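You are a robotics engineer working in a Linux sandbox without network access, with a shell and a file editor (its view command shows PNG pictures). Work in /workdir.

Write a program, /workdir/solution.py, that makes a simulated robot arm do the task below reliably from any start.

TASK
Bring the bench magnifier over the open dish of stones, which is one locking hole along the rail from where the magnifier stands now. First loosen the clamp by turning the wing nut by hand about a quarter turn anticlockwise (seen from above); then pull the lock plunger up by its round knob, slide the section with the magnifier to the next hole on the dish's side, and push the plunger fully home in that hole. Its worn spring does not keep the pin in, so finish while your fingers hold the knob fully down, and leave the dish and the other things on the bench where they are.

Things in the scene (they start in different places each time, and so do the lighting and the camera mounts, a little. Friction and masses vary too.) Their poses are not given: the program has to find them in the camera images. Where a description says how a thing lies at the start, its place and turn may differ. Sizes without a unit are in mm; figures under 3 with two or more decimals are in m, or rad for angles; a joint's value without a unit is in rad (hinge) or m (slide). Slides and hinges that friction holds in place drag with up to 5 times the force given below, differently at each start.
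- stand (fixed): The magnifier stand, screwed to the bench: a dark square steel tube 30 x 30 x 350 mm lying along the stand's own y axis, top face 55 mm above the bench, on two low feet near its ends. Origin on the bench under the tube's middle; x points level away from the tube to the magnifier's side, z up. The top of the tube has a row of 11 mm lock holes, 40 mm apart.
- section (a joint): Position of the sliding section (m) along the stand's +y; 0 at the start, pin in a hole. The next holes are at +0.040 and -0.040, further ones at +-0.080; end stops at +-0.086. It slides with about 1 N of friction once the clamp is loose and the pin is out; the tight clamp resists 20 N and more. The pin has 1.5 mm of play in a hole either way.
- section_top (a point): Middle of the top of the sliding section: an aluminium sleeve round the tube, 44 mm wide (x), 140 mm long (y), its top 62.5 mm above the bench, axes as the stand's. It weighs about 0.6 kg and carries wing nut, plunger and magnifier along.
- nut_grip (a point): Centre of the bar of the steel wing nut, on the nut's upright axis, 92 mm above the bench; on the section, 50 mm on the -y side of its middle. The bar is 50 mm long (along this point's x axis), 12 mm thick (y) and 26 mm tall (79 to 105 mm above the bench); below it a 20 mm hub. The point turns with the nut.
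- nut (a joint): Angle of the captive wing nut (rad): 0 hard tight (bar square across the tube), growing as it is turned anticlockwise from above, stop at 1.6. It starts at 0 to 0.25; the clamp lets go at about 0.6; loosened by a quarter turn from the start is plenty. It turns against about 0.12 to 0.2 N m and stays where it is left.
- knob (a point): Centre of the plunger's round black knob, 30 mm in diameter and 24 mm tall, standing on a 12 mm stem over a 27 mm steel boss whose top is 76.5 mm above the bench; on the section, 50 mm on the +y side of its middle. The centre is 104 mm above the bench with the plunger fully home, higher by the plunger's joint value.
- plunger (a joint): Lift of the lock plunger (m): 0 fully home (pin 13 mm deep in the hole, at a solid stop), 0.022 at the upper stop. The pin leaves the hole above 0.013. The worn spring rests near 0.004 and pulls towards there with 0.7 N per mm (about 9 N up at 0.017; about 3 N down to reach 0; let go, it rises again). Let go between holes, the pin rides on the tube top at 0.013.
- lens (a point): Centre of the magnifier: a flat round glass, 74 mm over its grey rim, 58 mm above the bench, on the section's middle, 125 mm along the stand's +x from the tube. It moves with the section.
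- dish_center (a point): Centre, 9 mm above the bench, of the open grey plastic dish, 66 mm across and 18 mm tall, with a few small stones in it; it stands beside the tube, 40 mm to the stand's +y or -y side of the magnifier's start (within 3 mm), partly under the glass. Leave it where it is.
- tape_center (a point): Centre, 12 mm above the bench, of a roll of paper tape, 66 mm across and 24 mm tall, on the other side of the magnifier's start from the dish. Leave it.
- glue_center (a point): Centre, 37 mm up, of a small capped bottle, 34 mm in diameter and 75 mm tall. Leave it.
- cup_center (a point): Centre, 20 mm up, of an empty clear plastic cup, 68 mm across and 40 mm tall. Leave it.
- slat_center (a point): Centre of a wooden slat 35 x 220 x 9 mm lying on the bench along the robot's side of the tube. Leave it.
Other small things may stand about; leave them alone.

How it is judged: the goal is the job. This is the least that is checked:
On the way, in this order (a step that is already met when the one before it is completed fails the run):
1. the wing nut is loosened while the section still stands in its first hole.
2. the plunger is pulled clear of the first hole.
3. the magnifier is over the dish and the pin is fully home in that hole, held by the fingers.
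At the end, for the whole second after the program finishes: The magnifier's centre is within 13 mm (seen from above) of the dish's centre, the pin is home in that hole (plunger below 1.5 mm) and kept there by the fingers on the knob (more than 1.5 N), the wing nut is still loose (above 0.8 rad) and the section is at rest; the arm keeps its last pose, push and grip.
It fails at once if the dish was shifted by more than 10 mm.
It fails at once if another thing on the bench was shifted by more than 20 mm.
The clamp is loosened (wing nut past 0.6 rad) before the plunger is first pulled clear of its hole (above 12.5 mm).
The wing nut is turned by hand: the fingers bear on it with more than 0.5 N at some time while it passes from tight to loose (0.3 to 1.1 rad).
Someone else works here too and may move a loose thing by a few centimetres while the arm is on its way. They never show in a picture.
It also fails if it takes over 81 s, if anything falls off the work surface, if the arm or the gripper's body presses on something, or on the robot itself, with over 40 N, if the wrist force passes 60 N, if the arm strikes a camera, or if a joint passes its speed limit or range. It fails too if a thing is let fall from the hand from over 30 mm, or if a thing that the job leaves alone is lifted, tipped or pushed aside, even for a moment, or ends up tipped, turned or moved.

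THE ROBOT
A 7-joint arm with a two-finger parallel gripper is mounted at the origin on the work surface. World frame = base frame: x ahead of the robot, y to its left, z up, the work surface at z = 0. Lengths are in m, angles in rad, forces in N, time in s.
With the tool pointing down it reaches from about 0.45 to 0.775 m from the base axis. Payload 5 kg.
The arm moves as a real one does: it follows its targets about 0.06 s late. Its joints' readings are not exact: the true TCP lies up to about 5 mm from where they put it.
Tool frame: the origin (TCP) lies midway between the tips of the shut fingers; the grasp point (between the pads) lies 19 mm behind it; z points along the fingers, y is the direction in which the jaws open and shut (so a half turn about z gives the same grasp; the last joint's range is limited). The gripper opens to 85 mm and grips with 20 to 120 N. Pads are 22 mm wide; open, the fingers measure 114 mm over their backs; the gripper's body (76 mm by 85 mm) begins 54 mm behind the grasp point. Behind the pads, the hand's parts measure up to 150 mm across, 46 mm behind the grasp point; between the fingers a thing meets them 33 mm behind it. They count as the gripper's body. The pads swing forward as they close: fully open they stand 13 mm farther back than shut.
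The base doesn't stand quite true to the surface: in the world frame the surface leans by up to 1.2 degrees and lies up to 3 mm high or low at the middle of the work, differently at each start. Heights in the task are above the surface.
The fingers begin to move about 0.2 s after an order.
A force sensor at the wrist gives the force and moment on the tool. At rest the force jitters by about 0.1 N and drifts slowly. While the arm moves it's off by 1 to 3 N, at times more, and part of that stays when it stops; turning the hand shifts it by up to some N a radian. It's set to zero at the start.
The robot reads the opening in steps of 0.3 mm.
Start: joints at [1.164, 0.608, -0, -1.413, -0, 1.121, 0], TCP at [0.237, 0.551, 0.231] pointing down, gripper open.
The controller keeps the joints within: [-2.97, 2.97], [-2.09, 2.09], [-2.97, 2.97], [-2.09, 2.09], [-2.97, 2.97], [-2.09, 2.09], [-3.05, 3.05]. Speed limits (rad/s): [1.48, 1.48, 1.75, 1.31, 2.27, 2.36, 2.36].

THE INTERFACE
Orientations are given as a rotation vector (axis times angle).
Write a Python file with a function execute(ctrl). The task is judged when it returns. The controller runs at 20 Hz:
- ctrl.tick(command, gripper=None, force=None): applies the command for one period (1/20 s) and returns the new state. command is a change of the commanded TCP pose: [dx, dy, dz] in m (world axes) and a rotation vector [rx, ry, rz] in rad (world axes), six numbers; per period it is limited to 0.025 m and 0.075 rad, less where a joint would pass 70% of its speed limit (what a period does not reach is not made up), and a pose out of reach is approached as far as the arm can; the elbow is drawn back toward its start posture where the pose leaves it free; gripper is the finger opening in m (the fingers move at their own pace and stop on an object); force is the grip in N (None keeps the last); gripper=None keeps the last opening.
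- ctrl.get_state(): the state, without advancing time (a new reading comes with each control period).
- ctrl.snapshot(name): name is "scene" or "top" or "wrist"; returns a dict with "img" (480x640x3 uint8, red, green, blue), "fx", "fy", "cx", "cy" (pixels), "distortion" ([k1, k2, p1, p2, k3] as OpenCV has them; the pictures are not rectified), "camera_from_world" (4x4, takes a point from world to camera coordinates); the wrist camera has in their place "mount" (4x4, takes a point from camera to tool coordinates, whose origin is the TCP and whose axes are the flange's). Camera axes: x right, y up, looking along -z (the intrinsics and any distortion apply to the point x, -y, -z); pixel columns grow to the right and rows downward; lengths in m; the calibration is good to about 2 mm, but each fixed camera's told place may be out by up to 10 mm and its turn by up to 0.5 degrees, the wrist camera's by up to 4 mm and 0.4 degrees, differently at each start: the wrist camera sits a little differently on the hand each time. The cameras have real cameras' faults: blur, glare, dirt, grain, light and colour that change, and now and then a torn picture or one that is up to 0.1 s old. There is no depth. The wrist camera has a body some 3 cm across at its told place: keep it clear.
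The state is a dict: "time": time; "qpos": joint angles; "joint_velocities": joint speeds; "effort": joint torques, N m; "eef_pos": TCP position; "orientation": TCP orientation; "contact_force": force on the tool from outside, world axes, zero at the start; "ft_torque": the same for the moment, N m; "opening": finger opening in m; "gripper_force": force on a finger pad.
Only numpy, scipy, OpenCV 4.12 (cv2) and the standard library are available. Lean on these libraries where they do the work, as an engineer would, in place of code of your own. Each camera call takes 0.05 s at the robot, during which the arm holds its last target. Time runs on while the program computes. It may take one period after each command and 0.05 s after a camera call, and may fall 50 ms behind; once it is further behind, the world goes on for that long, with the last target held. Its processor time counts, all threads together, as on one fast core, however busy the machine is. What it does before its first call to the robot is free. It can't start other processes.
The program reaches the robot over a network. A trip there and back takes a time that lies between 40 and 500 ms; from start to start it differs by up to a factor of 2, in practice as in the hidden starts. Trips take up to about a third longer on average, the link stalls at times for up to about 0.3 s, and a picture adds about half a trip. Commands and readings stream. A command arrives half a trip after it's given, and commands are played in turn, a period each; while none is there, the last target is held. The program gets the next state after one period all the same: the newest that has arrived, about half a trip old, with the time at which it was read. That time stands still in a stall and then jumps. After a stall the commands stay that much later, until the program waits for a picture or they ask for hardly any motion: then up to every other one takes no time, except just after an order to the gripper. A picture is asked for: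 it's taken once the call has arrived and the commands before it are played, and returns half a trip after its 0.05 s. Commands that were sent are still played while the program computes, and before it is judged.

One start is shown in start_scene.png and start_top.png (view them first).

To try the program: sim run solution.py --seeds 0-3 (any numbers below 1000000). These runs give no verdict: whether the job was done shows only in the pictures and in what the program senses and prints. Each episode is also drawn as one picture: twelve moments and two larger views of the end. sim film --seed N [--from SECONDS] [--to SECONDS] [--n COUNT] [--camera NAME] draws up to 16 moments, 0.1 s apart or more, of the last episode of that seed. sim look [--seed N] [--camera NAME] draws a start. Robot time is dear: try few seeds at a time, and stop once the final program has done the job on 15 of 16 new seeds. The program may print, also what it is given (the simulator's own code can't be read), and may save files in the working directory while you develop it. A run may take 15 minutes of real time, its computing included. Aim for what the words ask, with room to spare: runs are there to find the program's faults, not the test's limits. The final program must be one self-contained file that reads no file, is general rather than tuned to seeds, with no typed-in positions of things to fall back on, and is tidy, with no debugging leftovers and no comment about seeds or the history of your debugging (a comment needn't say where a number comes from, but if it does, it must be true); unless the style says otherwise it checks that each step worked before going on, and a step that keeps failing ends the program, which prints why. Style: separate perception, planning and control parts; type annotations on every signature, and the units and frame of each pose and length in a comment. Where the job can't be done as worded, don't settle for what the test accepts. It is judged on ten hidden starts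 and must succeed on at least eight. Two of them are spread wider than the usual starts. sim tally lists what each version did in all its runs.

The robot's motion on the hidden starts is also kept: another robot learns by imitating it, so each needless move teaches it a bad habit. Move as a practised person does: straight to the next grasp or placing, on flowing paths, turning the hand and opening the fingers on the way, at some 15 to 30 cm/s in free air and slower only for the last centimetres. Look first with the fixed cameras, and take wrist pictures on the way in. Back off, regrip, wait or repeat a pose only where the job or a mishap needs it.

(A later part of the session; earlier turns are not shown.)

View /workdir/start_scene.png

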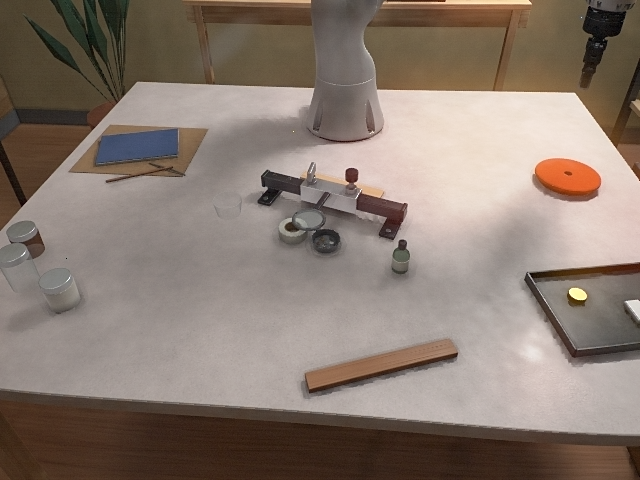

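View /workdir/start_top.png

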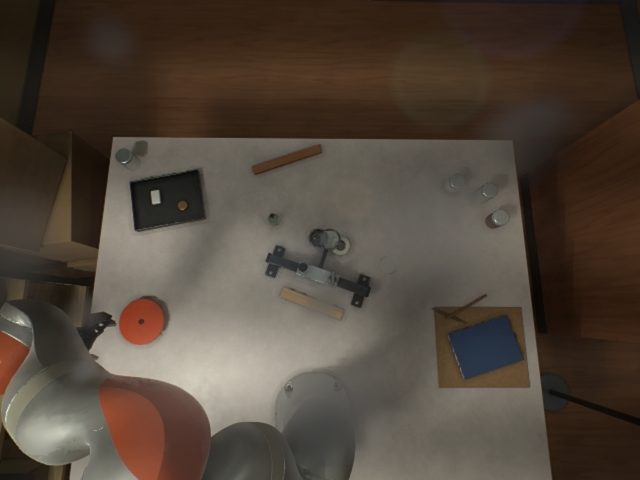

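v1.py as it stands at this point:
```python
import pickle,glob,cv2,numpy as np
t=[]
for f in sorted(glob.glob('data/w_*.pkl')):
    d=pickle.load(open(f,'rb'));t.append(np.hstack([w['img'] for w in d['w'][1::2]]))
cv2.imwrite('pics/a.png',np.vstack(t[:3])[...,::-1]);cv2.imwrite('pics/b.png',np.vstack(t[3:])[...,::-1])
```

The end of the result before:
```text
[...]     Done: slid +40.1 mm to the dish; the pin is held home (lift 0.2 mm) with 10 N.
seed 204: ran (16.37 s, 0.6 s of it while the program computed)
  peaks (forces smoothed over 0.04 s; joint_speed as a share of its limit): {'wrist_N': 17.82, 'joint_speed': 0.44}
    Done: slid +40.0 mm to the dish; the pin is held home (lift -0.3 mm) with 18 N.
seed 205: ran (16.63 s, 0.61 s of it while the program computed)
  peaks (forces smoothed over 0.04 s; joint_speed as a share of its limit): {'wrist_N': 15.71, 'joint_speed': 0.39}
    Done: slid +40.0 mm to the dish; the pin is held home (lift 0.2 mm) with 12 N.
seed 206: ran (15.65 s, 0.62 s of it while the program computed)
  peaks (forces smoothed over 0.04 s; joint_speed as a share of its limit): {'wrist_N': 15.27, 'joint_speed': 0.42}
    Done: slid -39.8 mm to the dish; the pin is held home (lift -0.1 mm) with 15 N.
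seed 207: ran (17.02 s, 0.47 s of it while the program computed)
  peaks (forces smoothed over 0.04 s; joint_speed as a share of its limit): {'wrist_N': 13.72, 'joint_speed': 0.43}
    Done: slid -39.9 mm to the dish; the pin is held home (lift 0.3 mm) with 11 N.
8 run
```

```bash
cd /workdir; sim run solution.py --seeds 208-215 | grep -v -e drawn -e printed:
python3 - <<'E'
import cv2,glob,numpy as np
t=[]
for s in range(200,216):
    im=cv2.imread(sorted(glob.glob(f'pics/film_*_{s}.png'))[-1])
    a=cv2.resize(im[675:,:600],(320,240),interpolation=cv2.INTER_AREA);b=cv2.resize(im[540:640,1005:1105],(240,240),interpolation=cv2.INTER_CUBIC)
    x=np.hstack([a,b]);cv2.putText(x,str(s),(5,40),0,.7,(0,0,255),2);t.append(x)
cv2.imwrite('pics/a.png',np.vstack([np.hstack(t[i:i+4]) for i in range(0,16,4)]))
E
```

View /workdir/pics/a.png

```text
seed 208: ran (16.32 s, 0.5 s of it while the program computed)
  peaks (forces smoothed over 0.04 s; joint_speed as a share of its limit): {'wrist_N': 23.06, 'joint_speed': 0.42}
    Done: slid -39.9 mm to the dish; the pin is held home (lift -0.1 mm) with 21 N.
seed 209: ran (16.81 s, 0.74 s of it while the program computed)
  peaks (forces smoothed over 0.04 s; joint_speed as a share of its limit): {'wrist_N': 15.34, 'joint_speed': 0.42}
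    Done: slid -39.5 mm to the dish; the pin is held home (lift -0.1 mm) with 12 N.
seed 210: ran (15.51 s, 0.71 s of it while the program computed)
  peaks (forces smoothed over 0.04 s; joint_speed as a share of its limit): {'wrist_N': 22.06, 'joint_speed': 0.4}
    Done: slid -39.7 mm to the dish; the pin is held home (lift -0.1 mm) with 22 N.
seed 211: ran (18.28 s, 0.55 s of it while the program computed)
  peaks (forces smoothed over 0.04 s; joint_speed as a share of its limit): {'wrist_N': 22.02, 'joint_speed': 0.43}
    Done: slid +40.0 mm to the dish; the pin is held home (lift -0.2 mm) with 17 N.
seed 212: ran (17.49 s, 0.92 s of it while the program computed)
  peaks (forces smoothed over 0.04 s; joint_speed as a share of its limit): {'wrist_N': 21.96, 'joint_speed': 0.42}
    Done: slid -39.7 mm to the dish; the pin is held home (lift -0.1 mm) with 18 N.
seed 213: ran (15.39 s, 0.44 s of it while the program computed)
  peaks (forces smoothed over 0.04 s; joint_speed as a share of its limit): {'wrist_N': 21.74, 'joint_speed': 0.41}
    Done: slid +40.1 mm to the dish; the pin is held home (lift -0.2 mm) with 22 N.
seed 214: ran (16.43 s, 0.53 s of it while the program computed)
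  peaks (forces smoothed over 0.04 s; joint_speed as a share of its limit): {'wrist_N': 13.12, 'joint_speed': 0.44}
    Done: slid -40.1 mm to the dish; the pin is held home (lift 0.5 mm) with 13 N.
seed 215: ran (17.1 s, 0.54 s of it while the program computed)
  peaks (forces smoothed over 0.04 s; joint_speed as a share of its limit): {'wrist_N': 22.52, 'joint_speed': 0.43}
    Done: slid +40.0 mm to the dish; the pin is held home (lift -0.4 mm) with 21 N.
8 run
```

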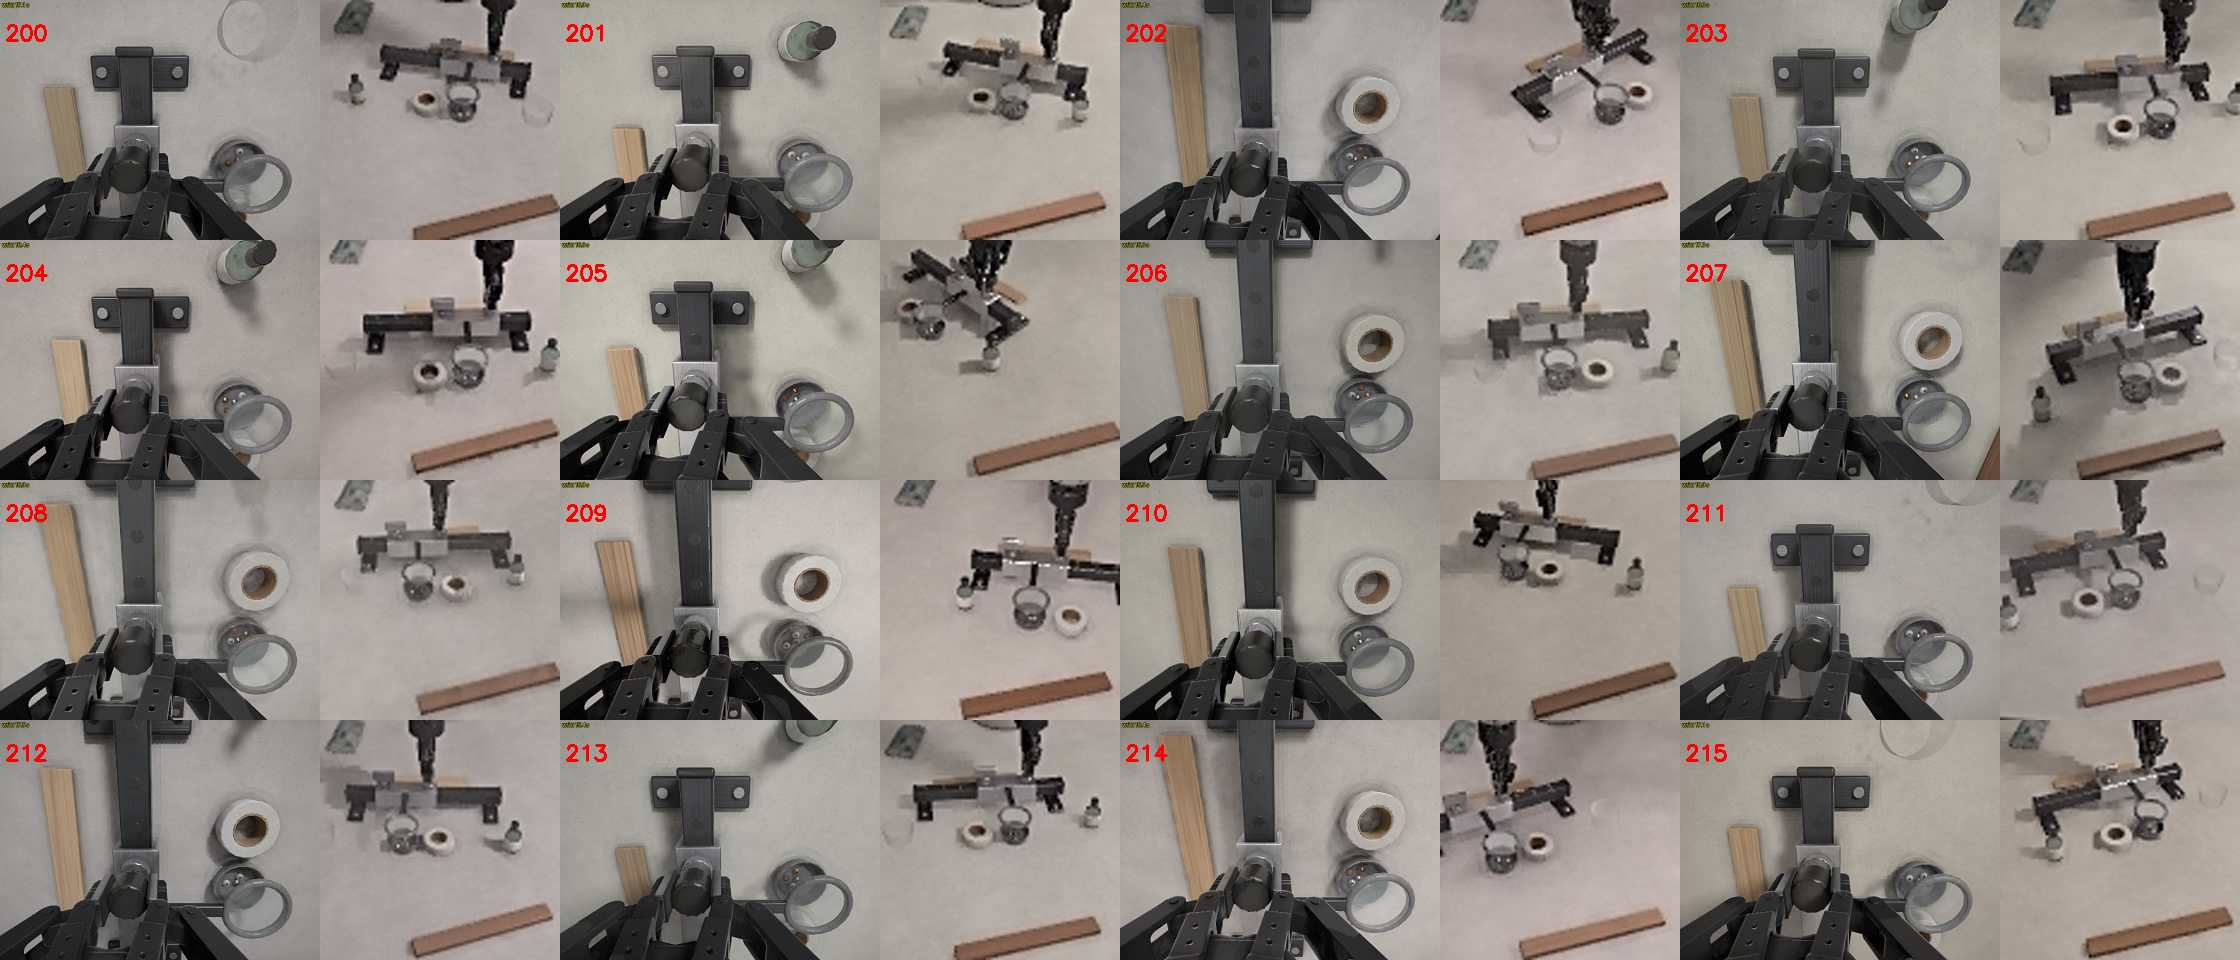

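```bash
cd /workdir; sim tally | tail -30; mkdir -p dev; mv probe*.py p1.py t?.py v?.py tr.py pl.py perc.py rest.py ctl0.py wrap.py dev*.py data dev/; rm -rf __pycache__; ls
```

```text
version 1, probe0.py: 2 runs, on seeds 0-1; peak wrist force 0 N, highest fall 0 mm, largest shift of a thing to be left alone 0 mm
version 2, probe0.py: 10 runs, on seeds 2-11; peak wrist force 0 N, highest fall 0 mm, largest shift of a thing to be left alone 0 mm
version 3, probe1.py: 6 runs, on seeds 0-5; peak wrist force 5 N, highest fall 0 mm, largest shift of a thing to be left alone 0 mm
version 4, probe2.py: 1 runs, on seeds 0; peak wrist force 36 N, highest fall 0 mm, largest shift of a thing to be left alone 0 mm
version 5, dev.py: 4 runs, on seeds 1-4; peak wrist force 22 N, highest fall 0 mm, largest shift of a thing to be left alone 0 mm
version 6, dev_miss.py: 1 runs, on seeds 5; peak wrist force 28 N, highest fall 0 mm, largest shift of a thing to be left alone 0 mm
version 7, dev_lean.py: 1 runs, on seeds 2; peak wrist force 31 N, highest fall 0 mm, largest shift of a thing to be left alone 0 mm
version 8, dev_miss.py: 1 runs, on seeds 5; peak wrist force 20 N, highest fall 0 mm, largest shift of a thing to be left alone 0 mm
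version 9, dev.py: 6 runs, on seeds 100-105; peak wrist force 20 N, highest fall 0 mm, largest shift of a thing to be left alone 0 mm
version 10, solution.py as it stands: 16 runs, on seeds 200-215; peak wrist force 24 N, highest fall 0 mm, largest shift of a thing to be left alone 0 mm
dev
pics
solution.py
start_scene.png
start_top.png
mv: cannot stat 'tr.py': No such file or directory
```

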